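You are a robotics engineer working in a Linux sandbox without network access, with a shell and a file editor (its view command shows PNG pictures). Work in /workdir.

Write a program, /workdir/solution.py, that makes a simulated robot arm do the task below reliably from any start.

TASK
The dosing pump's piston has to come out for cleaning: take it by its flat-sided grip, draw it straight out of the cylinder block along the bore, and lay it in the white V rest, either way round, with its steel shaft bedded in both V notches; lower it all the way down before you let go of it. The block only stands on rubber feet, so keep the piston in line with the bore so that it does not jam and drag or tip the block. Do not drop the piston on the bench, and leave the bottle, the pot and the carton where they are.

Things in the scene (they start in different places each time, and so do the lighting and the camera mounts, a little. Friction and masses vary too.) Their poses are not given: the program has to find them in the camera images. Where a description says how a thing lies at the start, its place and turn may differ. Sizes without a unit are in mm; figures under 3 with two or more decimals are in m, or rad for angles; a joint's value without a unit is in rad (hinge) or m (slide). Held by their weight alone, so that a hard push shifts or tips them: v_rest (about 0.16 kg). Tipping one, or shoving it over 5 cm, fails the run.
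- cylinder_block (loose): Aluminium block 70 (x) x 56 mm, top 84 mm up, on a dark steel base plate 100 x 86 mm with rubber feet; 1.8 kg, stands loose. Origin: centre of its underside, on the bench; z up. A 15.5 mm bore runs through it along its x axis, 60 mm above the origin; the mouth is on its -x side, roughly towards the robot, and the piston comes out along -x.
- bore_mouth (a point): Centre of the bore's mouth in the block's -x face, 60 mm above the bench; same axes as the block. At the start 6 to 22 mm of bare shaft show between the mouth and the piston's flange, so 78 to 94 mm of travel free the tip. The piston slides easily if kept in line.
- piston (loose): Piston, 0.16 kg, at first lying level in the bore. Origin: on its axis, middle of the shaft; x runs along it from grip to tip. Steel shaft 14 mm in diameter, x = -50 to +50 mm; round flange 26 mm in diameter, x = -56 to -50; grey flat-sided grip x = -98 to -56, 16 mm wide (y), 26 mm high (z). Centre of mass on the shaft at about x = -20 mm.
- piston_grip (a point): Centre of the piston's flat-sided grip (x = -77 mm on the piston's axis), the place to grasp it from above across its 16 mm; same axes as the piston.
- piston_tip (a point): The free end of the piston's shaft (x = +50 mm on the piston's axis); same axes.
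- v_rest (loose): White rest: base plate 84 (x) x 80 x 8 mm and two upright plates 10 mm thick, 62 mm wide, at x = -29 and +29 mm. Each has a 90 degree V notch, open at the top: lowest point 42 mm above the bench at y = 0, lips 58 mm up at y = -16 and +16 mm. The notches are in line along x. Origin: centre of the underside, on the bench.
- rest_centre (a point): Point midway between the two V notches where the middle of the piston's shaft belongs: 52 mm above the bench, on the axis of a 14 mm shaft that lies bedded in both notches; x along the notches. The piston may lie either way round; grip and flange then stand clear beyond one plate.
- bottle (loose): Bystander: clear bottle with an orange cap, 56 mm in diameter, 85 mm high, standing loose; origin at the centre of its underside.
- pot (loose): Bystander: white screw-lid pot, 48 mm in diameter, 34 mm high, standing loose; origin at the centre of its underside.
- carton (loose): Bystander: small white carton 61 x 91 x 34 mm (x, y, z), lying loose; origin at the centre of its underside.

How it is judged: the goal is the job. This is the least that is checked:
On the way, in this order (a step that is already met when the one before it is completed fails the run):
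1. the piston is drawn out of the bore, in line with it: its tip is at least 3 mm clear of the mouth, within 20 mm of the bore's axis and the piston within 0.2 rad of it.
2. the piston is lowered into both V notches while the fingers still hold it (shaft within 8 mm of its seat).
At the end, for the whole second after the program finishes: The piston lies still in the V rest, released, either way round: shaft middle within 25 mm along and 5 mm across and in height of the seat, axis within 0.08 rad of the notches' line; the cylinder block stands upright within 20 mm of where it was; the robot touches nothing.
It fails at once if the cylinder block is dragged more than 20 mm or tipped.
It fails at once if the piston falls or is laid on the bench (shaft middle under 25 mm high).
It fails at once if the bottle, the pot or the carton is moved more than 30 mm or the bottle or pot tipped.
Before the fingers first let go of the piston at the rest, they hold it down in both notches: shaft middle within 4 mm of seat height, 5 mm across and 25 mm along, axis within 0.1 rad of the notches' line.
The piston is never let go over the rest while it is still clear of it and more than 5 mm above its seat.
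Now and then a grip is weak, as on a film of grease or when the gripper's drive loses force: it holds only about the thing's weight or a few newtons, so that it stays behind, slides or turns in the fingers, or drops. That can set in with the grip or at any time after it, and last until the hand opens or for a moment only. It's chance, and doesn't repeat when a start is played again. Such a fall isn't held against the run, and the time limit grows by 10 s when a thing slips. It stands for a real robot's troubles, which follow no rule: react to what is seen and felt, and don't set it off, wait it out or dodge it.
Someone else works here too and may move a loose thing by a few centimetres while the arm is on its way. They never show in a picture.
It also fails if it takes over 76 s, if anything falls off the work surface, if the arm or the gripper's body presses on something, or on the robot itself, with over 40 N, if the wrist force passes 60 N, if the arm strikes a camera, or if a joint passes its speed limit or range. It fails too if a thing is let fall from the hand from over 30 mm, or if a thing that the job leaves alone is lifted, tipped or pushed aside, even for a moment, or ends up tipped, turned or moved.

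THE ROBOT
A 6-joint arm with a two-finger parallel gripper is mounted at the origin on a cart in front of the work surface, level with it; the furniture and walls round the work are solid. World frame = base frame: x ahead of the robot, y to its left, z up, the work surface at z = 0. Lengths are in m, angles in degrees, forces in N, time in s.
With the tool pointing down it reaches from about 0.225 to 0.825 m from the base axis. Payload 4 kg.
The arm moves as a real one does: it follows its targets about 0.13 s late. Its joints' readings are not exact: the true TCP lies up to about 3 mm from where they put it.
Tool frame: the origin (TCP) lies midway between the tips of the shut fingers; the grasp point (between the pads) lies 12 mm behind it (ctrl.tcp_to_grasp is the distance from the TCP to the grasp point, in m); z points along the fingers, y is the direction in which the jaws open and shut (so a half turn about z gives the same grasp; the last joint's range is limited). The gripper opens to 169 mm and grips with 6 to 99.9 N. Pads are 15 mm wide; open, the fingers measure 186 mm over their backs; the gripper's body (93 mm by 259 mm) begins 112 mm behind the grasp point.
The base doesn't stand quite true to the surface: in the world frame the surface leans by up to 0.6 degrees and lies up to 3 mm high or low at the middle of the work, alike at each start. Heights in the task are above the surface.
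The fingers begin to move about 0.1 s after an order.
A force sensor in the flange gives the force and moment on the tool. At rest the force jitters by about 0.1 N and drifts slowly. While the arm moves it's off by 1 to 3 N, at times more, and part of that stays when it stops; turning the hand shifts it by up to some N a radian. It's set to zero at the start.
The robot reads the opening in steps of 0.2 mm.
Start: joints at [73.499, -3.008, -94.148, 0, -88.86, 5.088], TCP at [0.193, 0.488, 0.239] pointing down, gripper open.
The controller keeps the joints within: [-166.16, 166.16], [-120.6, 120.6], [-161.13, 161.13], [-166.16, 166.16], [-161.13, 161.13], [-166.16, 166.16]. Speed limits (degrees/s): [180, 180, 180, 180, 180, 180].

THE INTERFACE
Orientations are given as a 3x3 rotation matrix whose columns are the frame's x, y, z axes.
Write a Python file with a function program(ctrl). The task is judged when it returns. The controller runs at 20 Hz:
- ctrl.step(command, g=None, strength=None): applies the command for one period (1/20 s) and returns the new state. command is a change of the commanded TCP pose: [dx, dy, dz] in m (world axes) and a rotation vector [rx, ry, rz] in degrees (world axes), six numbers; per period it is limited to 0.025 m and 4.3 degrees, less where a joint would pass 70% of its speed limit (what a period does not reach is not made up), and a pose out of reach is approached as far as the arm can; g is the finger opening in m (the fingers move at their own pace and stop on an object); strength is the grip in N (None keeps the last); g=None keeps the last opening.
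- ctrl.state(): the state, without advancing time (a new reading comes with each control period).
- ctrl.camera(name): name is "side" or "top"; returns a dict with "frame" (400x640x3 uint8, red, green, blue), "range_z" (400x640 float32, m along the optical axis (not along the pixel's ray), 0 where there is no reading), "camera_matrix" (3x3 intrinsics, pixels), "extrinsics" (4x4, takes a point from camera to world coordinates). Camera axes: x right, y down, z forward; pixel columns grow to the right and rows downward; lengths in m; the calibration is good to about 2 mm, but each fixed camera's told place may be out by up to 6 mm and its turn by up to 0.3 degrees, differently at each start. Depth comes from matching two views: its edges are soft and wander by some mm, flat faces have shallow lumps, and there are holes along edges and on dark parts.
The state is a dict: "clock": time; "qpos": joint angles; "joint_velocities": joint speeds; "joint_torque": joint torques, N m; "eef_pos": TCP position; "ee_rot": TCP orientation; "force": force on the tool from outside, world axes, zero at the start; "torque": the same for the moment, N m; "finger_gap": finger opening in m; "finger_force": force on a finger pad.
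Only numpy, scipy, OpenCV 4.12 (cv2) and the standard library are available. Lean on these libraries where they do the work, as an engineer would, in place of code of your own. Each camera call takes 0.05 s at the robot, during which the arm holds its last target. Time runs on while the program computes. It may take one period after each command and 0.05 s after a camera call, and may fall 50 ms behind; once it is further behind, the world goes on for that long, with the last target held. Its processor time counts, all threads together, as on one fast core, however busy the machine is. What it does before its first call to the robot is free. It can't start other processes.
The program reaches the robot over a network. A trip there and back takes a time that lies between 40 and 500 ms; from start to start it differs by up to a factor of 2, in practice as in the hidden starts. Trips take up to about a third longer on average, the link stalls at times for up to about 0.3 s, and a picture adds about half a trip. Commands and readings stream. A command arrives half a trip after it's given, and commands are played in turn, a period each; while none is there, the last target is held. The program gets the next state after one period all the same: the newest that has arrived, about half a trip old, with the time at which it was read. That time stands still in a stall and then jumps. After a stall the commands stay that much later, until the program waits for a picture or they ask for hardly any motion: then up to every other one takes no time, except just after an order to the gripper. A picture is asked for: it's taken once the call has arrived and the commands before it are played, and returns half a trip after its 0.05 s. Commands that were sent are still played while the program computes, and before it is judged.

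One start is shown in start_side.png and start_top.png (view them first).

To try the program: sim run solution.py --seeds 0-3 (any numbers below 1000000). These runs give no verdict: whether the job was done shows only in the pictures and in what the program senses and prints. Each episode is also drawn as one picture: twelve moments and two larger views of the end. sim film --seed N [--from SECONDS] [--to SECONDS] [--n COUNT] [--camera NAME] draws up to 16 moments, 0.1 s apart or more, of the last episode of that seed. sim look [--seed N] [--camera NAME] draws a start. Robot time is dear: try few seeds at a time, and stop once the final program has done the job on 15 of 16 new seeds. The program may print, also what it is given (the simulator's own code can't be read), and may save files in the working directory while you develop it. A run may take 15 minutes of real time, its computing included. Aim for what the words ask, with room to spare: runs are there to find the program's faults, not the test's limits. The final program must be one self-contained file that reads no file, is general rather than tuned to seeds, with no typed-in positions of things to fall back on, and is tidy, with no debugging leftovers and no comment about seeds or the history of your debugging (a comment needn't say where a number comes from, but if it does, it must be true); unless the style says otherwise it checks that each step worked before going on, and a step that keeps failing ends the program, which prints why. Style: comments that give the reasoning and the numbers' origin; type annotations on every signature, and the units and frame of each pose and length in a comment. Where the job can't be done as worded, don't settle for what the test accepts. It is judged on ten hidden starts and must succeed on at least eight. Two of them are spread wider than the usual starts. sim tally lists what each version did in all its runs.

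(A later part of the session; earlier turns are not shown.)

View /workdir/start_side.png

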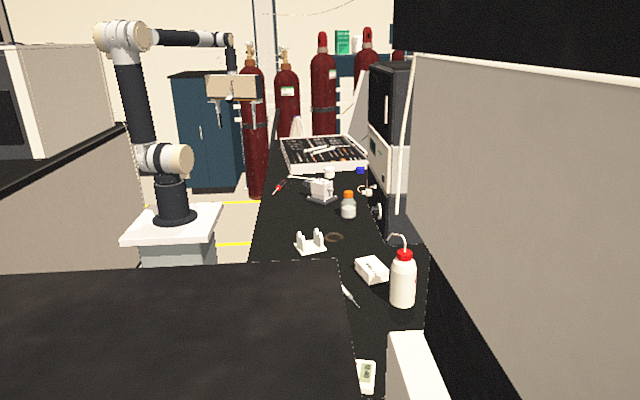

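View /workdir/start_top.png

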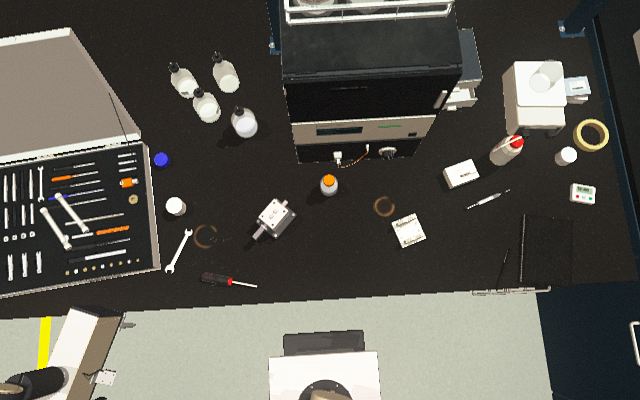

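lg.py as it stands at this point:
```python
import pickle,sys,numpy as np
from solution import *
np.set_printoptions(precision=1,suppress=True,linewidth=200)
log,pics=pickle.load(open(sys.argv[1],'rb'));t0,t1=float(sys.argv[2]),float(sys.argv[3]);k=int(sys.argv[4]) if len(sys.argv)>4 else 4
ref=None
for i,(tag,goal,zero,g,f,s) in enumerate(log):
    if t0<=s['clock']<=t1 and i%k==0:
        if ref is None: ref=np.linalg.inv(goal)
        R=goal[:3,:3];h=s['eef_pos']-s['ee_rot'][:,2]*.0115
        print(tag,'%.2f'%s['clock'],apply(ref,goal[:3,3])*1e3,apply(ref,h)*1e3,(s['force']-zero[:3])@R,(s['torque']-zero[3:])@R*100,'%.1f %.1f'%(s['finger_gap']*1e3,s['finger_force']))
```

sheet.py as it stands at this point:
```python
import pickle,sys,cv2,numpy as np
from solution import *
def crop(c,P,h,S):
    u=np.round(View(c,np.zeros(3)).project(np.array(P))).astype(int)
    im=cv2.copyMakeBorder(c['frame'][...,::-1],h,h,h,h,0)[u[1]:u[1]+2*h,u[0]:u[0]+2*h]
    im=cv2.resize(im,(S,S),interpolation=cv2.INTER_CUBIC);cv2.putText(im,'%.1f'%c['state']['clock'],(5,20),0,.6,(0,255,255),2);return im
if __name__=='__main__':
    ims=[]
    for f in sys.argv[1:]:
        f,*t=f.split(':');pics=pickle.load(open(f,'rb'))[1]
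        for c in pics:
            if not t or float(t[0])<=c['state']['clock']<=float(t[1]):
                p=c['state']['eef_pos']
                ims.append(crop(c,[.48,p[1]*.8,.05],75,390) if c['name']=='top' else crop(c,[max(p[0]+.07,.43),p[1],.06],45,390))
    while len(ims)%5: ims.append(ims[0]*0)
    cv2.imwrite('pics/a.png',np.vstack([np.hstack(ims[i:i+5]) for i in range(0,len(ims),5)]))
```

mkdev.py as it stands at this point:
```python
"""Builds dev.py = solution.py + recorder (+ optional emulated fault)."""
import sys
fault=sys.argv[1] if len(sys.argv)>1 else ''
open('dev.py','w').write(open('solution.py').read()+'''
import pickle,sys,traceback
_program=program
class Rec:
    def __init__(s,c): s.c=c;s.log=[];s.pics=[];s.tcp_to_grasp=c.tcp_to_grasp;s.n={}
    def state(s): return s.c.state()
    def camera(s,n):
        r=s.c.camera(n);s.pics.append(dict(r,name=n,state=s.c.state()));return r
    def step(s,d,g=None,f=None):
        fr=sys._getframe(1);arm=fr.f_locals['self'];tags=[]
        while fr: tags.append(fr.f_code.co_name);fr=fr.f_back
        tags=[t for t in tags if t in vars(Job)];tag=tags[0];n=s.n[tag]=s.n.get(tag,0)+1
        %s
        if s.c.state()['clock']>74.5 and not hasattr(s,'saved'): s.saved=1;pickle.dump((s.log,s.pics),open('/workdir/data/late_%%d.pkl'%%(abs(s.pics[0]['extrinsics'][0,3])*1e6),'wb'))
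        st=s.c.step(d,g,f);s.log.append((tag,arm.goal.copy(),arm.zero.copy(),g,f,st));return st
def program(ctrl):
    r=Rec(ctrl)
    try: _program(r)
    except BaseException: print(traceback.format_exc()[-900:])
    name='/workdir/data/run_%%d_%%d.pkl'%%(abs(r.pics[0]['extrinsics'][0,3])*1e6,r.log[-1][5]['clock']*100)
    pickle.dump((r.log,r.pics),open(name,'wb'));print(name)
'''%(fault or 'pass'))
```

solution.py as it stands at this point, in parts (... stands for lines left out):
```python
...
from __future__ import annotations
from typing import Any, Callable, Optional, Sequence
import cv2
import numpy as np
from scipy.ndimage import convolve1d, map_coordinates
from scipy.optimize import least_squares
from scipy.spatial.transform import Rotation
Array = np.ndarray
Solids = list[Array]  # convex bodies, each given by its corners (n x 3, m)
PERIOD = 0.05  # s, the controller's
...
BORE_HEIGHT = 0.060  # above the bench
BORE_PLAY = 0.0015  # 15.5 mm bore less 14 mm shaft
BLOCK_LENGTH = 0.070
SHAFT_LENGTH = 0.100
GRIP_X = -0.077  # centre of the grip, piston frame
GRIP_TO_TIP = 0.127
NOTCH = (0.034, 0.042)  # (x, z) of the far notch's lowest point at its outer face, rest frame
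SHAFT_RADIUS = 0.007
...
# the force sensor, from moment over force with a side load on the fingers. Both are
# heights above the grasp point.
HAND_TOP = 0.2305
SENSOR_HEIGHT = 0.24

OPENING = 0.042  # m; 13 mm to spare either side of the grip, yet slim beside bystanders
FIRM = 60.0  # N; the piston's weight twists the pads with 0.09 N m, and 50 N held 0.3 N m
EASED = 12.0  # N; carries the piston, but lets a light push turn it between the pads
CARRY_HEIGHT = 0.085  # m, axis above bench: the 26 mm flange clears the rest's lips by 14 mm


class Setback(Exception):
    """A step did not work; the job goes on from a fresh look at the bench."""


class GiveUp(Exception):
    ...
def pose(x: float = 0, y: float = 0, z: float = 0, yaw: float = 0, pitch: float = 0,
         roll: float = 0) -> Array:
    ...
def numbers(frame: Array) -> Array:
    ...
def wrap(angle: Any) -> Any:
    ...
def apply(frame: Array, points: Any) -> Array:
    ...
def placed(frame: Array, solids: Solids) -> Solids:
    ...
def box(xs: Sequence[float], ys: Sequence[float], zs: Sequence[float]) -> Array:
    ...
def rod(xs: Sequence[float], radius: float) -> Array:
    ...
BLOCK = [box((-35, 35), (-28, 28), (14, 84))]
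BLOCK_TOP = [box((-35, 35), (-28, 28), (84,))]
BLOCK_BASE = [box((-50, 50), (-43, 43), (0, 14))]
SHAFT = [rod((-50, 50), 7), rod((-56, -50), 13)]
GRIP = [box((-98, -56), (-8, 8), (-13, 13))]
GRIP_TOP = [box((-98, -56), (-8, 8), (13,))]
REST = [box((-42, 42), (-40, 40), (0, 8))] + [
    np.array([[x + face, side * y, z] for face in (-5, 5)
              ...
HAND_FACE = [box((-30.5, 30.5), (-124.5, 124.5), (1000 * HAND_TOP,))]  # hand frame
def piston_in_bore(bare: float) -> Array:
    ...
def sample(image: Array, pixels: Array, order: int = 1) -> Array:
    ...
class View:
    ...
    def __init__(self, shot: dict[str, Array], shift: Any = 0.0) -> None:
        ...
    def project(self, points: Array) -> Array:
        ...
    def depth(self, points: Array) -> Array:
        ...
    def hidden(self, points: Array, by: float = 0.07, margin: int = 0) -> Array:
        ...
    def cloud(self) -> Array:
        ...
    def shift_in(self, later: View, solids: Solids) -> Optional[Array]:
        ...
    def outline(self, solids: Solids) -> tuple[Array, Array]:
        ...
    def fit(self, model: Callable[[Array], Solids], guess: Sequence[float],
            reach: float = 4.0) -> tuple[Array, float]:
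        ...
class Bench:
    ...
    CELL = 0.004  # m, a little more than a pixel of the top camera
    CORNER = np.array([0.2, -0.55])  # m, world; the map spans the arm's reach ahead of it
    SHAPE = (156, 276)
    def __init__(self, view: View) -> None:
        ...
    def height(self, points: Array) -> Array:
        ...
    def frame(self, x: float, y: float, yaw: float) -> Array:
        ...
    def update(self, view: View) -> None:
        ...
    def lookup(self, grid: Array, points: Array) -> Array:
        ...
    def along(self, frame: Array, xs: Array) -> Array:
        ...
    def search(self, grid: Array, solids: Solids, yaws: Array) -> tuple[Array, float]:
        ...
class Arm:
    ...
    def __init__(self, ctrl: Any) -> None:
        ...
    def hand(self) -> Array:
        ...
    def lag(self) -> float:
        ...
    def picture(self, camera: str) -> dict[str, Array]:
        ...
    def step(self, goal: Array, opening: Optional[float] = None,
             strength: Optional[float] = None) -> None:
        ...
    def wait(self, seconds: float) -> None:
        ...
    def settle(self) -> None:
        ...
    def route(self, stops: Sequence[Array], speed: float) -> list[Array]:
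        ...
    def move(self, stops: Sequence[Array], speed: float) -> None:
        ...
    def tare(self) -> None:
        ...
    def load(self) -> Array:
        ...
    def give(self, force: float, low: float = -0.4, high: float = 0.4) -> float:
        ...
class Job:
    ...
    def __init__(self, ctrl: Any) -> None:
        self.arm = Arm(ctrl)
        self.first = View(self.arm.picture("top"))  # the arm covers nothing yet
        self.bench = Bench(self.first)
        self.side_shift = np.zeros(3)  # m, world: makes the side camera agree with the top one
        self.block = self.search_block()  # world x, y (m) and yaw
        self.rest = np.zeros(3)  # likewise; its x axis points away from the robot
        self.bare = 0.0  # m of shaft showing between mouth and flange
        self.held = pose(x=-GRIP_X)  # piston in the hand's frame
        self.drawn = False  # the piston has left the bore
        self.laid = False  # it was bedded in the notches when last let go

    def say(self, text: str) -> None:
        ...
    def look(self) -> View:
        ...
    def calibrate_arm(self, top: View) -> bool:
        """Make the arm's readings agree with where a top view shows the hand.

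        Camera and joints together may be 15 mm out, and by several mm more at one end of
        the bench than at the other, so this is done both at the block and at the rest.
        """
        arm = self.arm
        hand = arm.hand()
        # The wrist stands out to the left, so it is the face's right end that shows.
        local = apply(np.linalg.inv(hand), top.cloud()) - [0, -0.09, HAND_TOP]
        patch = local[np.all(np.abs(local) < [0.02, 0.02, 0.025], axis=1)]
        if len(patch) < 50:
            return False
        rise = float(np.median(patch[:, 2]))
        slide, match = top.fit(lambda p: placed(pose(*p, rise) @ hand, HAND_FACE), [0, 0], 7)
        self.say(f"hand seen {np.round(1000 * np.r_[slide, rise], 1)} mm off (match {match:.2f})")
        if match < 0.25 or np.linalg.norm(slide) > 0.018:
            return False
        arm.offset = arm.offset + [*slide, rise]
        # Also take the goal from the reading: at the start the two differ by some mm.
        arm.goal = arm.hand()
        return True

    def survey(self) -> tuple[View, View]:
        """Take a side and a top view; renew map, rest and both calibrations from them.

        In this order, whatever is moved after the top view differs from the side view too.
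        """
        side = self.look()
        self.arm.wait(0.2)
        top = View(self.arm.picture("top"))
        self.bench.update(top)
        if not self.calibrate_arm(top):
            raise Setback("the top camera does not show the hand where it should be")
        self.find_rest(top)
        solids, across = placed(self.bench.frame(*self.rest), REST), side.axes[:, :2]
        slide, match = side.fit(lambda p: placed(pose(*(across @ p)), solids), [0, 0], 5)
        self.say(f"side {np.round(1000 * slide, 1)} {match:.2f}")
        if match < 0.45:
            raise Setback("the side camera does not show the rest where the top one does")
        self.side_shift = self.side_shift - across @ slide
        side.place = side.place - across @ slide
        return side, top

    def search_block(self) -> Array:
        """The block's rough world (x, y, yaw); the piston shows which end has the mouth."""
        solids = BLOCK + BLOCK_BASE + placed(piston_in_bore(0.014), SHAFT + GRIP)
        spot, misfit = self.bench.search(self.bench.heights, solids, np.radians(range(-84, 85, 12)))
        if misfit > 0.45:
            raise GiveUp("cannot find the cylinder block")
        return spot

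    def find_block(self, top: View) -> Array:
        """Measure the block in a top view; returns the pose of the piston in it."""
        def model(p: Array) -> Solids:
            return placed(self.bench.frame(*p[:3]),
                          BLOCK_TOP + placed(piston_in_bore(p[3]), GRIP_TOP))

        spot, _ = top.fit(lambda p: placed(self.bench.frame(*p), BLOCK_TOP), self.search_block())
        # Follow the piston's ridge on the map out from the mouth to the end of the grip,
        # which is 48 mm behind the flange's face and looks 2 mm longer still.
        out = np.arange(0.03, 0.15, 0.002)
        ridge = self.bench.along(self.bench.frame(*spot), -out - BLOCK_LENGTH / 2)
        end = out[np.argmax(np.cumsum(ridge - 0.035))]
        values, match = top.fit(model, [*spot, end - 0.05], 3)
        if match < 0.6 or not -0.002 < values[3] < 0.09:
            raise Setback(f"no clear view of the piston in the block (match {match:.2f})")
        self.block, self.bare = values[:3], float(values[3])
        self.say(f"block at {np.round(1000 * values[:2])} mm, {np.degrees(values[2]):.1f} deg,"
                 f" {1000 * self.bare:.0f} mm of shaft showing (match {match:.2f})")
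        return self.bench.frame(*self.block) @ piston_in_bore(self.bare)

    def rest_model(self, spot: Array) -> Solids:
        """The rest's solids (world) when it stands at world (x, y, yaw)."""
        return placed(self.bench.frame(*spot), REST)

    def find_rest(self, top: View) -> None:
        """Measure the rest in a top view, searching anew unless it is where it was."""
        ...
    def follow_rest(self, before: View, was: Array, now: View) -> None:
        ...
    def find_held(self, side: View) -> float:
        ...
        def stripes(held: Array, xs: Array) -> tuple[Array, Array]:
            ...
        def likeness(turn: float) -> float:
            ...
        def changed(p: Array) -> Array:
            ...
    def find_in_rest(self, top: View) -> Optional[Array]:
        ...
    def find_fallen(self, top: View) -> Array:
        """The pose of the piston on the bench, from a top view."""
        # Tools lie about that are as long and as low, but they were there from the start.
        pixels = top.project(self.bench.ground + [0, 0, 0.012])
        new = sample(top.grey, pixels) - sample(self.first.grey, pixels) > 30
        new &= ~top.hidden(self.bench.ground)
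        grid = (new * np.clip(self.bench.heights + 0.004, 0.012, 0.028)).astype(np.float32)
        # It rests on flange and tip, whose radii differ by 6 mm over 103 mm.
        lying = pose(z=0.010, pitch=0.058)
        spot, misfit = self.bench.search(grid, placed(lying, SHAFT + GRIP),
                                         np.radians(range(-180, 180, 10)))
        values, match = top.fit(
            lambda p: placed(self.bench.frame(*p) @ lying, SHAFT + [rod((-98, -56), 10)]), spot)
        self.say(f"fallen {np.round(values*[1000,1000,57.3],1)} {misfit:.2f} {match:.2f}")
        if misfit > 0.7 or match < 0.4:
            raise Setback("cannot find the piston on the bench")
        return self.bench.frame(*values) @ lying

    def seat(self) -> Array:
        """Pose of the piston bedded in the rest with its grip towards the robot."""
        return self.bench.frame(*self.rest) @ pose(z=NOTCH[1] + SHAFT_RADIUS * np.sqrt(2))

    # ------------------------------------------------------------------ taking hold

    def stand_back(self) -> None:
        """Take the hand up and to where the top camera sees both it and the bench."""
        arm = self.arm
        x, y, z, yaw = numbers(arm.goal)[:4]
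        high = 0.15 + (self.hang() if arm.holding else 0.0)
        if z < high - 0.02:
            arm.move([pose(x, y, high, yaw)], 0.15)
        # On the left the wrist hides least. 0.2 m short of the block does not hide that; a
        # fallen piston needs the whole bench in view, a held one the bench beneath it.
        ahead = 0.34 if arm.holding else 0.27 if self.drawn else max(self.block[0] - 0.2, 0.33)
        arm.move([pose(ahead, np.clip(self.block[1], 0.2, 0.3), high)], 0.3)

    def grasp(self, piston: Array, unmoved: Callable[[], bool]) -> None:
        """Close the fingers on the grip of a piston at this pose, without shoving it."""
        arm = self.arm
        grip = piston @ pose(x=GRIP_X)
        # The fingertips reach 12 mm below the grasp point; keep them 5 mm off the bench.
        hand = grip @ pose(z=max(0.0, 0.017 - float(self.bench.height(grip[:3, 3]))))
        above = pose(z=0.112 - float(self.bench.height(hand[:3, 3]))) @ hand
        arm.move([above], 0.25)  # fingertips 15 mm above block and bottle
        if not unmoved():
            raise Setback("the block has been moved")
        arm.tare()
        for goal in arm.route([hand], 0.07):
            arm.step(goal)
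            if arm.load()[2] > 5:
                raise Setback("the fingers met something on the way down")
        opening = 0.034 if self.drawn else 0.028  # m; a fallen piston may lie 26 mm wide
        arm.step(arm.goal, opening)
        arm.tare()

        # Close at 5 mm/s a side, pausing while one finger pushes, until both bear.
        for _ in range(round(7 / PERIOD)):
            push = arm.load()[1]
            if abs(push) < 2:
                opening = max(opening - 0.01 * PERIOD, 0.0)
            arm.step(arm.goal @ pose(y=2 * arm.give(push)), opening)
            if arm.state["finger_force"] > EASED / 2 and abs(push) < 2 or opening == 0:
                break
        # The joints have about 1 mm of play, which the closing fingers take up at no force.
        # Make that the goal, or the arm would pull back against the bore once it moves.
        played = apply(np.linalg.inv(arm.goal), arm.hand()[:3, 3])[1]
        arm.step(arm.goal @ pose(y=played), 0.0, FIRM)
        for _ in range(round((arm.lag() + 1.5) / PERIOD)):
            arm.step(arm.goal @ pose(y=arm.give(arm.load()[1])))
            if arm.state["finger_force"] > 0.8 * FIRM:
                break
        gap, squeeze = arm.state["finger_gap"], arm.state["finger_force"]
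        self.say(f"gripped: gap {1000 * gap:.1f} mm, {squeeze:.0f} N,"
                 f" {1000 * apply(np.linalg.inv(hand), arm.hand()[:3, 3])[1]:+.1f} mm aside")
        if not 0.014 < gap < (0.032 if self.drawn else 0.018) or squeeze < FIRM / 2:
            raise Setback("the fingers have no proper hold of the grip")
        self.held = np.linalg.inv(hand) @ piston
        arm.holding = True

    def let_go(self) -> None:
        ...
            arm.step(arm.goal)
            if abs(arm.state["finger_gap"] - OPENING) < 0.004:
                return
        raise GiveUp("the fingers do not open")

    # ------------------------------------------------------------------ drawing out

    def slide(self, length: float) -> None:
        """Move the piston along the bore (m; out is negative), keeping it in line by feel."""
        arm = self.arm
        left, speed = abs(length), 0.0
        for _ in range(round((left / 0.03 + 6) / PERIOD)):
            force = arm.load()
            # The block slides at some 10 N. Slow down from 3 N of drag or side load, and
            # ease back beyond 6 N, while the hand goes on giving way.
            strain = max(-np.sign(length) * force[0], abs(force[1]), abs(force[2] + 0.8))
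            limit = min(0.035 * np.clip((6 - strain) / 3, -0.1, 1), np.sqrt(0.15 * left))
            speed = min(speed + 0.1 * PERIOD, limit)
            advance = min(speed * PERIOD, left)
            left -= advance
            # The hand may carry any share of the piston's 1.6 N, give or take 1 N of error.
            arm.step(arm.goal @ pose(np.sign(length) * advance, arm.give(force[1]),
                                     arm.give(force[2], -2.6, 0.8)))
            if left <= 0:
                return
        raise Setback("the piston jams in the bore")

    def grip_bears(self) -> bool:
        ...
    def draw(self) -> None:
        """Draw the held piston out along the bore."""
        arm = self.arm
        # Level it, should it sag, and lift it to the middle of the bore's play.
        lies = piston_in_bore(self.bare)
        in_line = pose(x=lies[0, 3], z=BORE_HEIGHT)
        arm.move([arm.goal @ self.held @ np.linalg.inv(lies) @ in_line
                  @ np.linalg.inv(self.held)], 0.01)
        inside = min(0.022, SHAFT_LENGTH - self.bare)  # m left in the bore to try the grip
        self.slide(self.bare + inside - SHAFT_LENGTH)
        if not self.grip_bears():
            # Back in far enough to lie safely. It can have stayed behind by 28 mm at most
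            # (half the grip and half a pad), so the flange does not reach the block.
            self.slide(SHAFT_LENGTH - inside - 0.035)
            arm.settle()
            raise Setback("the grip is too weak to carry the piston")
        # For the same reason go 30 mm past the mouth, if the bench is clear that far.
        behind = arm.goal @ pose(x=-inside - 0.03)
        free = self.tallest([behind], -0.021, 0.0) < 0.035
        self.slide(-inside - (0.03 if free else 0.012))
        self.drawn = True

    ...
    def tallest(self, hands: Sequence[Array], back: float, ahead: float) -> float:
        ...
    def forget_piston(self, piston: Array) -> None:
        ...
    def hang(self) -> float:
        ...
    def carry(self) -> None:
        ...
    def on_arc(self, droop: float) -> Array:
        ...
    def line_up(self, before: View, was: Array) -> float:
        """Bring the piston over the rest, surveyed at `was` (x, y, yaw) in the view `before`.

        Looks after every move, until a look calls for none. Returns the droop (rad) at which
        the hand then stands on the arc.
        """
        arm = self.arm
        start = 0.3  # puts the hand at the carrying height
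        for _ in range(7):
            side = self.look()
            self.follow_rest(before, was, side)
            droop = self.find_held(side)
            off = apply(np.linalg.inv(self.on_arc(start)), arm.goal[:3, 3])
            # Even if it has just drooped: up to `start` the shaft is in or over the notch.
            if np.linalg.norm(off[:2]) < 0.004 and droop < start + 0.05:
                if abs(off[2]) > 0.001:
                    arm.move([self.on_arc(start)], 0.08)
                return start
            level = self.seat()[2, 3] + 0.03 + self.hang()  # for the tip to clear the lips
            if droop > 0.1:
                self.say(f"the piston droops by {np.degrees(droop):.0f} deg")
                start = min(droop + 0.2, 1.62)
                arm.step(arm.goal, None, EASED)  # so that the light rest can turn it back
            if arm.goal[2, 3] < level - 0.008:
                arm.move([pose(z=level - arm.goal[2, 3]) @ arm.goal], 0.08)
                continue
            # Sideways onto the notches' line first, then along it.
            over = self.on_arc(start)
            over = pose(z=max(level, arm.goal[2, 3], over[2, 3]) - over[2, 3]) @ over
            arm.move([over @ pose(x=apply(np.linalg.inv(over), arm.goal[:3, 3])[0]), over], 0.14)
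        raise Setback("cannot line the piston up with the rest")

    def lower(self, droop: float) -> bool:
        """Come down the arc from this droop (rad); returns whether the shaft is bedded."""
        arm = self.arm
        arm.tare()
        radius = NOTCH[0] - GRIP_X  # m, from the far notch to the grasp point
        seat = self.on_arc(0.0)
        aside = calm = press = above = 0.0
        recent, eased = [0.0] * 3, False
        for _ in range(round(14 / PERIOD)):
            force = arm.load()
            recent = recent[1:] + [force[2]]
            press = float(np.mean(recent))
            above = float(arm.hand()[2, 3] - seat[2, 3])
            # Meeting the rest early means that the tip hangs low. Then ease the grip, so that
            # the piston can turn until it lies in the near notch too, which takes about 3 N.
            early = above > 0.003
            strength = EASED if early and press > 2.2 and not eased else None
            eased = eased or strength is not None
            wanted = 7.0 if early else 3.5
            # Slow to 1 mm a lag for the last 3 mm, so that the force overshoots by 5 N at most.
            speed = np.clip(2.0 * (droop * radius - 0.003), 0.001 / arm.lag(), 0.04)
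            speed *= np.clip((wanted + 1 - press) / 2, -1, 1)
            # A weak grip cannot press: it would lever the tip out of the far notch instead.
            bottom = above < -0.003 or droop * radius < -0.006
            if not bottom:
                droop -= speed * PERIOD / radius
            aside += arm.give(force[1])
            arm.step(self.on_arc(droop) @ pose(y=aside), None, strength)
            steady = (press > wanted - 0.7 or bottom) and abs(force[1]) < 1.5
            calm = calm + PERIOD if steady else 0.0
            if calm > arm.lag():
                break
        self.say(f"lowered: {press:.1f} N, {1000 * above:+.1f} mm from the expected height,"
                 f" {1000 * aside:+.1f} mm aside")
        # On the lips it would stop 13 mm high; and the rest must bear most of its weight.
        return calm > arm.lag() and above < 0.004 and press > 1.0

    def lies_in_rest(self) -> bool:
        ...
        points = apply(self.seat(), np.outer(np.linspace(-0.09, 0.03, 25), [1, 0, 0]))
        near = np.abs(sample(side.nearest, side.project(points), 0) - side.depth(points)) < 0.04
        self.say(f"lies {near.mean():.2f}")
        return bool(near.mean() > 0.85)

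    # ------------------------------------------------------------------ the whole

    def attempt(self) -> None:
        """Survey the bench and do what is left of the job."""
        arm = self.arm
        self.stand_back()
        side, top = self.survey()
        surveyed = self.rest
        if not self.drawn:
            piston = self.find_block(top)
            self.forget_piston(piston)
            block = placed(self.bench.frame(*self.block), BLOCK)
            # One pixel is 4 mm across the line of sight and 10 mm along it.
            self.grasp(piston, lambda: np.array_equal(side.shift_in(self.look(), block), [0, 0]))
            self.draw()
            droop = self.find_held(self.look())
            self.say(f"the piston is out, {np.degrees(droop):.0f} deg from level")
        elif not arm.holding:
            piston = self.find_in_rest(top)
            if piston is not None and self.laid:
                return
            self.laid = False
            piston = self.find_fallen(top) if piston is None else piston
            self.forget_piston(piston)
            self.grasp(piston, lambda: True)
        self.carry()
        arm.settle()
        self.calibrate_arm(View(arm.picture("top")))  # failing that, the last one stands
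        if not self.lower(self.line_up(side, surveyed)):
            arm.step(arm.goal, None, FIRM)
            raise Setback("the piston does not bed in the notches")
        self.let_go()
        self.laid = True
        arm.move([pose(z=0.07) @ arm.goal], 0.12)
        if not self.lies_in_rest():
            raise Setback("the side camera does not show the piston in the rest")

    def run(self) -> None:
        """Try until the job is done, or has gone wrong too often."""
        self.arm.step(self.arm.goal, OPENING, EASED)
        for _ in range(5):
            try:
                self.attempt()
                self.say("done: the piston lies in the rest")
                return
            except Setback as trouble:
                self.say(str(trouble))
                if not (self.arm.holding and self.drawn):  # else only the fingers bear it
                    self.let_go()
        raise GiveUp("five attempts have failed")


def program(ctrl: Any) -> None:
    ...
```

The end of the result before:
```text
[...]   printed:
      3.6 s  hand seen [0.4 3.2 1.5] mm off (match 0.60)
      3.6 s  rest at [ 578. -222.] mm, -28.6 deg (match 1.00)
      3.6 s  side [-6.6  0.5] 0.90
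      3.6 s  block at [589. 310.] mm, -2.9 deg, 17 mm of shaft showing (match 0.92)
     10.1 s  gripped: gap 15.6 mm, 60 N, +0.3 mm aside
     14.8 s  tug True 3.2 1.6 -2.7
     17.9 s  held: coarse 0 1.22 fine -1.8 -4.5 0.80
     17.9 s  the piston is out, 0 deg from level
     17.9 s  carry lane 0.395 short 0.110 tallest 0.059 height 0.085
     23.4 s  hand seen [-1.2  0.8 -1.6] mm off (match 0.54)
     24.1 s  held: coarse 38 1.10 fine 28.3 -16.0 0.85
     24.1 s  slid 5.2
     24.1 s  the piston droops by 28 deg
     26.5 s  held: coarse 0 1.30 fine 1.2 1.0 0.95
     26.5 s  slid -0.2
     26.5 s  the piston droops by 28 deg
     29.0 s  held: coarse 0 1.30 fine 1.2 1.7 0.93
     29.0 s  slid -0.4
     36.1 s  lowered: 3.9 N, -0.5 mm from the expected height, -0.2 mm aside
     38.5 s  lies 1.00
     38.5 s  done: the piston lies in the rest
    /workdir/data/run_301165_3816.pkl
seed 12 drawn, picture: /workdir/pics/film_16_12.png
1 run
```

```bash
cd /workdir; python3 lg.py data/run_301165_3816.pkl 19.5 23 2 | cut -c1-140;python3 lg.py data/run_301165_3816.pkl 30 37 3; sim film --seed 12 --from 29.5 --to 38 --n 12 --camera side; python3 sheet.py data/run_301165_3816.pkl:20:40
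```

View /workdir/pics/a.png

```text
carry 19.52 [0. 0. 0.] [-2.7 50.5  0.1] [-0.5  1.3 -2.1] [5.8 9.2 3.2] 15.6 60.0
carry 19.62 [  2.  -17.9   0. ] [-2.8 39.  -0.5] [-0.2  0.8 -1.7] [3.7 9.9 0.5] 15.6 60.0
carry 19.73 [  4.  -35.8   0. ] [-2.  23.9 -0.9] [ 0.3  0.6 -1.6] [ 0.1 10.   1.7] 15.6 60.0
carry 19.83 [  5.9 -53.7   0. ] [-0.5  5.1 -1.1] [ 0.5  0.5 -1.9] [-1.8  7.7  1.3] 15.6 60.0
carry 19.93 [  7.9 -71.6   0. ] [  0.6 -11.8  -1.2] [-0.6  0.8 -1.7] [-2.8  6.1  2.6] 15.6 60.0
carry 20.03 [  9.9 -89.5   0. ] [  2.4 -31.3  -1.2] [-0.3  1.6 -1. ] [-3.3  5.7  0.8] 15.6 60.0
carry 20.12 [  11.9 -107.3    0. ] [  4.2 -47.7  -1.2] [-0.2 -0.4 -1.5] [2.  5.5 0.9] 16.0 5.9
carry 20.22 [  13.9 -125.2    0. ] [  6.  -64.1  -1.2] [ 0.4  0.2 -0.2] [-5.1  4.2  0.2] 16.2 0.0
carry 20.31 [  15.8 -143.1    0. ] [  8.6 -80.   -1.1] [ 0.1  0.5 -0.6] [-5.2 -1.8 -0.9] 16.0 6.0
carry 20.37 [  17.8 -161.     0. ] [  9.9 -90.3  -1. ] [-0.2  1.2 -0.8] [-12.9  -3.1   1.1] 16.0 6.0
carry 20.52 [  19.8 -178.9    0. ] [  13.5 -118.2   -0.9] [0.2 1.6 0. ] [ 1.3 -1.4  1.9] 16.0 6.0
carry 20.62 [  21.8 -196.8    0. ] [  15.4 -136.1   -0.9] [ 0.1  0.2 -1.1] [ 2.1 -1.   5.7] 16.0 6.0
carry 20.73 [  23.8 -214.7    0. ] [  17.4 -153.9   -0.9] [ 0.8  0.4 -0.3] [3.8 0.8 3.9] 16.0 6.0
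carry 20.82 [  25.8 -232.6    0. ] [  19.2 -170.4   -0.9] [ 0.1  0.4 -0.9] [ 2.7 -0.5  3.8] 16.0 6.0
carry 20.93 [  27.7 -250.5    0. ] [  21.5 -191.3   -0.9] [-1.   1.6 -0.8] [ 3.9 -1.4  5. ] 16.0 6.0
carry 21.02 [  29.7 -268.4    0. ] [  23.4 -207.7   -0.9] [-0.3  1.4 -0.6] [4.2 2.1 4.7] 16.0 6.0
carry 21.11 [  31.7 -286.3    0. ] [  25.  -222.6   -0.8] [-0.4  1.   0. ] [3.6 0.7 5.1] 16.0 6.0
carry 21.23 [  33.7 -304.1    0. ] [  27.5 -245.    -0.8] [-0.4  0.9 -0.4] [ 3.  -0.7  4.7] 16.0 6.0
carry 21.32 [  35.7 -322.     0. ] [  29.1 -259.9   -0.8] [-0.5  0.7 -0.4] [2.1 0.2 4.3] 16.0 6.0
carry 21.39 [  37.7 -339.9    0. ] [  30.3 -273.4   -0.9] [-0.5  1.8  0.1] [ 6.6 -3.9  5.4] 16.0 6.0
carry 21.53 [  40.3 -357.     0. ] [  31.1 -298.9   -2. ] [-0.1  0.9 -1.3] [3.9 1.6 4.4] 16.0 6.0
carry 21.62 [  44.5 -371.4    0. ] [  32.1 -315.3   -2.3] [-0.5  0.3  0.1] [ 5.1 -0.3  5.9] 16.0 6.0
carry 21.73 [  50.2 -381.1    0. ] [  34.2 -334.5   -2.3] [-0.   0.3 -0.8] [ 2.9 -1.6  5.8] 16.0 6.0
carry 21.83 [  56.  -385.9    0. ] [  36.5 -351.8   -2.3] [ 0.1  0.2 -0.3] [ 2.8 -1.2  5.3] 16.0 6.0
carry 21.93 [  60.1 -387.3    0. ] [  39.5 -366.8   -2.2] [ 0.   1.4 -0.1] [2.  1.  6.5] 16.0 6.0
carry 22.03 [  61.8 -387.3    0. ] [  44.1 -380.2   -2. ] [ 0.2  0.2 -0.4] [-8.9 -0.8  4.3] 16.0 6.0
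attempt 22.11 [  62.1 -387.3    0. ] [  48.7 -385.7   -1.9] [-0.1  0.7 -0.7] [-11.2  -0.8   3.7] 16.0 6.0
attempt 22.23 [  62.1 -387.3    0. ] [  56.4 -389.9   -1.7] [ 0.3  0.4 -0.6] [-8.6 -2.   3. ] 16.0 6.0
attempt 22.32 [  62.1 -387.3    0. ] [  60.3 -390.6   -1.7] [ 0.1  0.2 -0.9] [-6.2 -1.7  3.3] 16.0 6.0
attempt 22.43 [  62.1 -387.3    0. ] [  61.5 -390.7   -1.7] [ 0.2  1.2 -0.8] [-6.6  2.5  4. ] 16.0 6.0
attempt 22.48 [  62.1 -387.3    0. ] [  61.6 -390.8   -1.6] [ 0.2  0.7 -0.8] [-6.6  1.8  3.5] 16.0 6.0
attempt 22.57 [  62.1 -387.3    0. ] [  61.6 -390.8   -1.6] [ 0.2  0.3 -1.2] [-8.6  2.   1.8] 16.0 6.0
attempt 22.72 [  62.1 -387.3    0. ] [  61.7 -390.8   -1.5] [ 0.3  0.4 -1. ] [-10.1   0.2   1.3] 16.0 6.0
attempt 22.83 [  62.1 -387.3    0. ] [  61.7 -390.8   -1.5] [ 0.3  0.4 -1. ] [-11.    0.7   0.8] 16.0 6.0
attempt 22.91 [  62.1 -387.3    0. ] [  61.7 -390.8   -1.5] [ 0.1  0.5 -0.9] [-10.1   0.1   1.3] 16.0 6.0
attempt 22.98 [  62.1 -387.3    0. ] [  61.7 -390.7   -1.5] [ 0.1  0.3 -1.1] [-11.4  -0.    1.9] 16.0 6.0
lower 30.07 [-0.  0.  0.] [ 3.2 -2.8  7.8] [ 0.4  0.7 -1.8] [-4.9  6.3  1. ] 15.8 12.0
lower 30.27 [-0.  0.  0.] [ 2.8 -2.9  1. ] [ 0.3  0.6 -2. ] [-5.5  5.5  3.8] 15.8 12.0
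lower 30.42 [-0.  0.  0.] [ 2.8 -3.   0.3] [ 0.4  0.3 -1.3] [-4.4  5.1  2.5] 15.8 12.0
lower 30.57 [-0.  0.  0.] [ 2.8 -3.   0.2] [ 0.3  0.7 -1.5] [-3.2  5.6  2.8] 15.8 12.0
lower 30.71 [-0.  0.  0.] [ 2.8 -3.   0.1] [-0.1  0.   0.2] [ 0.4  0.4 -0.4] 15.8 12.0
lower 30.87 [-4.9 -0.  -4. ] [ 2.8 -3.   0.1] [-0.2  0.1 -0.2] [ 1.2 -0.9 -0.3] 15.8 12.0
lower 31.02 [-9.5 -0.  -8.2] [ 2.6 -3.  -0.5] [0.3 0.3 1.1] [-2.2 -1.8 -1.6] 15.8 12.0
lower 31.17 [-13.9  -0.  -12.7] [-0.4 -3.1 -4.6] [ 0.6  0.3 -0. ] [-1.3  0.3 -1.9] 15.8 12.0
lower 31.32 [-18.1  -0.  -17.4] [-6.5 -3.3 -8.2] [-0.1 -0.   0.1] [-0.7  8.6 -3. ] 15.8 12.0
lower 31.42 [-22.    0.  -22.4] [ -9.1  -3.2 -10.6] [0.4 0.1 0.6] [-1.3 -0.2 -0.9] 15.8 12.0
lower 31.62 [-25.7   0.  -27.6] [-13.2  -3.  -16.2] [ 1.1 -0.9  1.2] [-26.5 -25.4  -8.4] 15.8 12.0
lower 31.77 [-29.1  -0.  -32.9] [-15.7  -2.9 -18.9] [1.8 0.2 1.8] [ -0.6 -41.9  -1.5] 15.8 12.0
lower 31.93 [-32.2  -0.  -38.5] [-19.9  -3.  -23.9] [ 1.9 -0.7  1.6] [  3.5 -38.5  -2.9] 15.8 12.0
lower 32.08 [-35.   -0.  -44.2] [-23.8  -3.1 -29.3] [1.4 0.1 1.8] [  1.9 -38.5  -2.6] 15.8 12.0
lower 32.21 [-37.3  -0.  -49.5] [-26.9  -3.1 -34.1] [ 1.4 -0.1  1.5] [  1.3 -40.2  -1.6] 15.8 12.0
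lower 32.36 [-38.8  -0.  -53.5] [-30.   -3.2 -39.8] [ 1.5 -0.4  1.5] [  1.  -40.5  -0.7] 15.8 12.0
lower 32.52 [-39.8  -0.  -56.5] [-32.9  -3.2 -45.8] [ 1.5 -0.   0.9] [ -2.7 -36.8  -2.2] 15.8 12.0
lower 32.58 [-40.5  -0.  -58.6] [-34.   -3.1 -48.1] [1.  0.4 1.3] [ -1.6 -36.8  -1. ] 15.8 12.0
lower 32.81 [-41.   -0.  -60.2] [-36.3  -3.  -54.2] [ 1.  -0.3  1.6] [ -1.8 -35.1  -3.4] 15.8 12.0
lower 32.97 [-41.3  -0.  -61.4] [-37.3  -3.  -56.9] [ 0.7 -0.2  1.4] [ -2.5 -36.7  -1.5] 15.8 12.0
lower 33.08 [-41.5  -0.  -62.2] [-37.7  -3.  -58.4] [ 1.  -0.7  1.8] [ -1.7 -34.9  -3.7] 15.8 12.0
lower 33.27 [-41.7  -0.  -62.8] [-38.3  -3.  -60.3] [ 0.7 -0.2  1.2] [ -4.4 -34.6  -2.9] 15.8 12.0
lower 33.42 [-41.8  -0.  -63.3] [-38.5  -2.9 -61.2] [ 0.9 -0.   2.2] [ -4.3 -36.2  -2.8] 15.8 12.0
lower 33.54 [-41.9  -0.  -63.6] [-38.7  -2.9 -61.8] [ 1.1 -0.   1.5] [ -3.5 -34.9  -1.6] 15.8 12.0
lower 33.67 [-42.  -0. -64.] [-38.8  -2.9 -62.3] [1.1 0.2 1.9] [ -5.4 -34.2  -2.7] 15.8 12.0
lower 33.88 [-42.1  -0.  -64.3] [-39.   -2.9 -62.9] [ 1.3 -0.   1.6] [ -5.7 -34.2  -2.5] 15.8 12.0
lower 33.98 [-42.2  -0.  -64.6] [-39.1  -2.9 -63.2] [ 1.  -0.   1.8] [ -4.8 -33.   -3.7] 15.8 12.0
lower 34.15 [-42.3  -0.  -64.9] [-39.2  -2.9 -63.8] [1.  0.2 1.8] [ -4.7 -33.   -1.4] 15.8 12.0
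lower 34.33 [-42.3  -0.  -65.3] [-39.4  -3.  -64.4] [0.7 0.  1.9] [ -3.9 -33.6  -2.8] 15.8 12.0
lower 34.48 [-42.4  -0.  -65.6] [-39.5  -3.  -64.8] [ 0.9 -0.2  2. ] [ -4.2 -34.7  -3.5] 15.8 12.0
lower 34.62 [-42.5  -0.  -65.9] [-39.6  -3.  -65.1] [ 1.  -0.3  1.7] [ -5.2 -32.8  -3.6] 15.8 12.0
lower 34.77 [-42.6  -0.  -66.2] [-39.7  -3.  -65.4] [ 1.4 -0.3  1.6] [ -4.1 -32.3  -4.6] 15.8 12.0
lower 34.91 [-42.6  -0.  -66.6] [-39.7  -3.  -65.7] [ 1.  -0.1  2.1] [ -5.2 -33.8  -4. ] 15.8 12.0
lower 35.07 [-42.7  -0.  -66.9] [-39.8  -3.  -66. ] [ 1.  -0.5  2.3] [-14.  -30.5  -2.9] 15.8 12.0
lower 35.19 [-42.8  -0.  -67.2] [-39.9  -3.  -66.2] [ 1.  -0.8  2.6] [-16.3 -25.7  -3.6] 15.8 12.0
lower 35.33 [-42.9  -0.1 -67.5] [-40.   -3.  -66.6] [ 0.8 -0.8  2.7] [-18.5 -24.4  -3.9] 15.8 12.0
lower 35.49 [-42.9  -0.1 -67.8] [-40.1  -3.1 -67. ] [ 0.5 -0.5  2.6] [-18.  -20.9  -2.8] 15.8 12.0
lower 35.64 [-43.   -0.1 -68.1] [-40.1  -3.1 -67.3] [ 0.6 -0.7  3.8] [-19.7 -15.1  -3.2] 15.8 12.0
lower 35.83 [-43.   -0.1 -68.3] [-40.2  -3.  -67.6] [ 0.3 -0.8  4.1] [-20.8 -10.9  -5.3] 15.8 12.0
lower 35.96 [-43.1  -0.2 -68.4] [-40.3  -3.  -67.9] [ 0.  -0.3  4. ] [-16.4 -10.7  -4.4] 15.8 12.0
let_go 36.12 [-43.1  -0.2 -68.5] [-40.4  -3.  -68.2] [ 0.2 -0.3  4.1] [-15.7 -10.5  -3. ] 15.8 12.0
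let_go 36.27 [-43.1  -0.2 -68.5] [-40.4  -3.  -68.3] [ 0.1 -0.2  4.2] [-14.  -11.1  -3.5] 15.8 12.0
let_go 36.33 [-43.1  -0.2 -68.5] [-40.4  -3.  -68.4] [-0.2 -0.2  4.3] [-15.1  -9.9  -3. ] 15.8 12.0
let_go 36.58 [-43.1  -0.2 -68.5] [-40.7  -2.7 -69.1] [ 0.4 -0.1  1.5] [ 0.2 -5.3 -1.3] 34.5 0.0
attempt 36.67 [-43.1  -0.2 -68.5] [-40.8  -2.7 -69.2] [0.2 0.2 1.5] [ 2.9 -3.7 -1.5] 41.0 0.0
attempt 36.88 [-43.1  -0.2 -67.7] [-40.8  -2.7 -69.2] [0.4 0.  1.4] [ 1.1 -4.  -2.4] 42.0 0.0
picture: /workdir/pics/part_0_12.png
```

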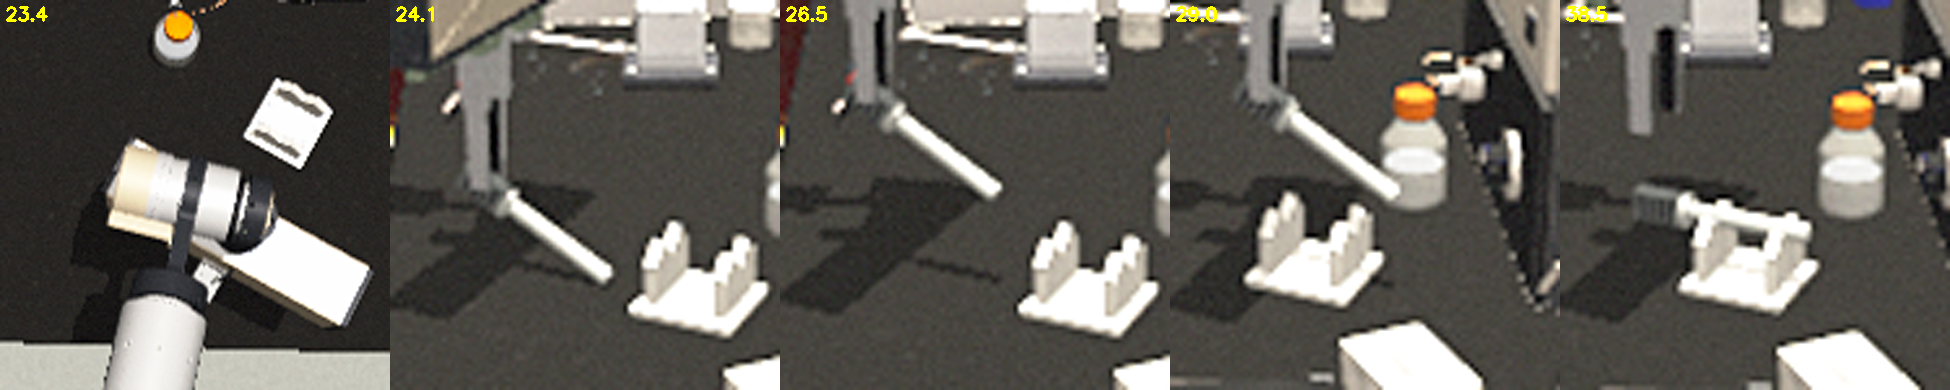

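```bash
cd /workdir; python3 - <<'E'
s=open('solution.py').read()
def rep(a,b):
    global s
    assert s.count(a)==1,(s.count(a),a); s=s.replace(a,b)
rep('''EASED = 12.0  # N; carries the piston, but lets a light push turn it between the pads
''','''EASED = 12.0  # N; carries the piston, but lets a light push turn it between the pads
LEAST = 6.0  # N; the gripper's lower limit
''')
rep('''        self.drawn = False  # the piston has left the bore
''','''        self.handled = False  # the piston has been gripped, so it may now be anywhere
        self.drawn = False  # it has left the bore
''')
rep('''        if match < 0.45:
            raise Setback("the side camera does not show the rest where the top one does")
        self.side_shift = self.side_shift - across @ slide
        side.place = side.place - across @ slide
''','''        if match > 0.5:  # else the told place will do for the coarser checks
            self.side_shift = self.side_shift - across @ slide
            side.place = side.place - across @ slide
''')
a=s.index("    def find_block(");b=s.index("    def rest_model(")
s=s[:a]+'''    def find_in_block(self, top: View) -> Optional[Array]:
        """Measure the block in a top view; returns the piston's pose if it is in the bore."""
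        def face(p: Array) -> Solids:
            return placed(self.bench.frame(*p), BLOCK_TOP)

        def with_grip(p: Array) -> Solids:
            return placed(self.bench.frame(*p[:3]),
                          BLOCK_TOP + placed(piston_in_bore(p[3]), GRIP_TOP))

        spot, match = top.fit(face, self.block)
        if match < 0.8:
            spot, _ = top.fit(face, self.search_block())
        # Follow the piston's ridge on the map out from the mouth to the end of the grip,
        # which is 48 mm behind the flange's face and looks 2 mm longer still.
        out = np.arange(0.02, 0.15, 0.002)
        ridge = self.bench.along(self.bench.frame(*spot), -out - BLOCK_LENGTH / 2)
        end = out[np.argmax(np.cumsum(ridge - 0.032))]
        if self.handled and end < 0.04:
            return None
        values, match = top.fit(with_grip, [*spot, end - 0.05], 3)
        if match < 0.6 or not -0.002 < values[3] < 0.095:
            raise Setback(f"no clear view of the piston in the block (match {match:.2f})")
        self.block, self.bare = values[:3], float(values[3])
        self.say(f"block at {np.round(1000 * values[:2])} mm, {np.degrees(values[2]):.1f} deg,"
                 f" {1000 * self.bare:.0f} mm of shaft showing (match {match:.2f})")
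        return self.bench.frame(*self.block) @ piston_in_bore(self.bare)

'''+s[b:]
rep('''    def stand_back(self) -> None:
        """Take the hand up and to where the top camera sees both it and the bench."""''','''    def stand_back(self, tries: int) -> None:
        """Take the hand up and to where the top camera sees both it and the bench.

        Each further try is 20 mm more to the left, for other shadows and backgrounds.
        """''')
rep('''        ahead = 0.34 if arm.holding else 0.27 if self.drawn else max(self.block[0] - 0.2, 0.33)
        arm.move([pose(ahead, np.clip(self.block[1], 0.2, 0.3), high)], 0.3)''','''        ahead = 0.34 if arm.holding else 0.27 if self.handled else max(self.block[0] - 0.2, 0.33)
        arm.move([pose(ahead, np.clip(self.block[1], 0.2, 0.28) + 0.02 * tries, high)], 0.3)''')
rep('''        arm.holding = True
''','''        arm.holding = self.handled = True
''')
rep('''    def slide(self, length: float) -> None:
        """Move the piston along the bore (m; out is negative), keeping it in line by feel."""''','''    def slide(self, length: float) -> bool:
        """Move the piston along the bore (m; out is negative), keeping it in line by feel.

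        Returns whether it got there rather than jamming.
        """''')
rep('''                return
        raise Setback("the piston jams in the bore")''','''                return True
        return False''')
rep('''        self.slide(self.bare + inside - SHAFT_LENGTH)
''','''        if not self.slide(self.bare + inside - SHAFT_LENGTH):
            raise Setback("the piston jams in the bore")
''')
rep('''        self.slide(-inside - (0.03 if free else 0.012))
''','''        if not self.slide(-inside - (0.03 if free else 0.012)):
            raise GiveUp("the piston sticks at the mouth, too far out to let go of")
''')
rep('''            if arm.goal[2, 3] < level - 0.008:
                arm.move([pose(z=level - arm.goal[2, 3]) @ arm.goal], 0.08)
''','''            if arm.goal[2, 3] < level - 0.008:
                # A tip on the bench trails back as it is lifted; keep it from the edge.
                trails = self.bench.height(arm.goal[:3, 3]) - self.hang() < 0.02
                arm.move([pose(z=level - arm.goal[2, 3]) @ arm.goal @ pose(0.04 * trails)], 0.08)
''')
rep('''        recent, eased = [0.0] * 3, False
''','''        recent, drooping, strength = [0.0] * 3, numbers(self.held)[4] > 0.1, None
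''')
rep('''            strength = EASED if early and press > 2.2 and not eased else None
            eased = eased or strength is not None
            wanted = 7.0 if early else 3.5
''','''            wanted, order = 7.0 if early else 3.5, strength
            if drooping:  # a steep shaft pushes the rest along unless it turns very easily
                order = LEAST if droop > 0.15 else EASED
            elif early and press > 2.2:
                order = EASED
''')
rep('''None, strength)
            steady''','''None, None if order == strength else order)
            strength = order
            steady''')
a=s.index("    def attempt(");b=s.index("        self.carry()\n        arm.settle()")
s=s[:a]+'''    def attempt(self, tries: int) -> None:
        """Survey the bench and do what is left of the job, after so many failed tries."""
        arm = self.arm
        self.stand_back(tries)
        side, top = self.survey()
        surveyed = self.rest
        piston = None if self.drawn else self.find_in_block(top)
        if piston is not None:
            self.forget_piston(piston)
            block = placed(self.bench.frame(*self.block), BLOCK)
            # One pixel is 4 mm across the line of sight and 10 mm along it.
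            self.grasp(piston, lambda: np.array_equal(side.shift_in(self.look(), block), [0, 0]))
            self.draw()
            droop = self.find_held(self.look())
            self.say(f"the piston is out, {np.degrees(droop):.0f} deg from level")
        elif not arm.holding:
            self.drawn = True
            piston = self.find_in_rest(top)
            if piston is not None and self.laid:
                return
            self.laid = False
            piston = self.find_fallen(top) if piston is None else piston
            self.forget_piston(piston)
            self.grasp(piston, lambda: True)
'''+s[b:]
rep('''        for _ in range(5):
            try:
                self.attempt()''','''        for tries in range(5):
            try:
                self.attempt(tries)''')
rep('''        return self.bench.frame(*values) @ lying
''','''        # Pointing straight at the robot it is beyond the last joint's range; take it as if
        # it were just within, and the closing fingers will turn it on the bench.
        grip = self.bench.frame(*values) @ lying @ pose(x=GRIP_X)
        turn = wrap(values[2] - np.arctan2(grip[1, 3], grip[0, 3]))
        return grip @ pose(yaw=np.clip(turn, -2.8, 2.8) - turn) @ pose(x=-GRIP_X)
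''')
open('solution.py','w').write(s)
E
cat > t7.py <<'E'
from solution import *
import pickle,glob
ims=[]
for f in sorted(glob.glob('data/run*'))[::-1][:3]:
    log,pics=pickle.load(open(f,'rb'));b=Bench(View(pics[0]));b.update(View(pics[2]))
    ims.append(cv2.resize(cv2.applyColorMap(np.clip(b.heights[::-1,::-1]*2550,0,255).astype(np.uint8),cv2.COLORMAP_TURBO),None,fx=3.5,fy=3.5,interpolation=0))
    m=(b.heights>.03)&(b.ground[...,0]<.42)&(abs(b.ground[...,1])<.36);print(f,m.sum(),b.ground[m][:6].round(3).tolist(),b.heights[m][:6])
cv2.imwrite('pics/a.png',np.vstack(ims))
E
python3 t7.py
python3 mkdev.py; cat >> dev.py <<'E'
_gb=Job.grip_bears
def gb(self):
    if not hasattr(self,'once'):
        self.once=1; return False
    return _gb(self)
Job.grip_bears=gb
E
sim run dev.py --seeds 14
```

View /workdir/pics/a.png

```text
data/run_321112_3788.pkl 1 [[0.376, 0.266, 0.0]] [0.03058177]
data/run_301165_3816.pkl 0 [] []
data/run_301165_3578.pkl 0 [] []
seed 14: ran (43.73 s, 0.73 s of it while the program computed)
  peaks (forces smoothed over 0.04 s; joint_speed as a share of its limit): {'wrist_N': 3.79, 'joint_speed': 0.49}
  printed:
      3.7 s  hand seen [-2.4  6.5  2.8] mm off (match 0.57)
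      3.7 s  rest at [ 533. -147.] mm, 14.4 deg (match 1.00)
      3.7 s  side [-2.1  8.6] 0.95
      3.7 s  block at [572. 252.] mm, 44.1 deg, 12 mm of shaft showing (match 0.92)
     10.3 s  gripped: gap 15.8 mm, 59 N, -0.5 mm aside
     15.2 s  the grip is too weak to carry the piston
     19.9 s  hand seen [-0.2 -1.1  0.5] mm off (match 0.63)
     19.9 s  rest at [ 533. -147.] mm, 14.4 deg (match 1.00)
     19.9 s  side [0. 0.] 0.95
     19.9 s  block at [573. 253.] mm, 44.2 deg, 35 mm of shaft showing (match 0.94)
     22.4 s  the block has been moved
     26.2 s  hand seen [ 0.1 -0.2 -0.5] mm off (match 0.55)
     26.2 s  rest at [ 533. -147.] mm, 14.4 deg (match 1.00)
     26.2 s  side [-0. -0.] 0.96
     26.2 s  block at [573. 253.] mm, 44.2 deg, 35 mm of shaft showing (match 0.94)
     28.8 s  the block has been moved
     32.8 s  hand seen [-0.3  0.2  0.4] mm off (match 0.58)
     32.8 s  rest at [ 533. -147.] mm, 14.4 deg (match 1.00)
     32.8 s  side [0. 0.] 0.96
     32.8 s  block at [573. 252.] mm, 44.2 deg, 35 mm of shaft showing (match 0.94)
     35.4 s  the block has been moved
     39.4 s  hand seen [ 0.1 -0.3  0.1] mm off (match 0.54)
     39.4 s  rest at [ 533. -147.] mm, 14.4 deg (match 1.00)
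     39.4 s  side [-0. -0.] 0.96
     39.4 s  block at [573. 252.] mm, 44.2 deg, 35 mm of shaft showing (match 0.94)
     42.1 s  the block has been moved
    stopped: five attempts have failed
    /workdir/data/run_296155_4215.pkl
seed 14 drawn, picture: /workdir/pics/film_17_14.png
1 run
```

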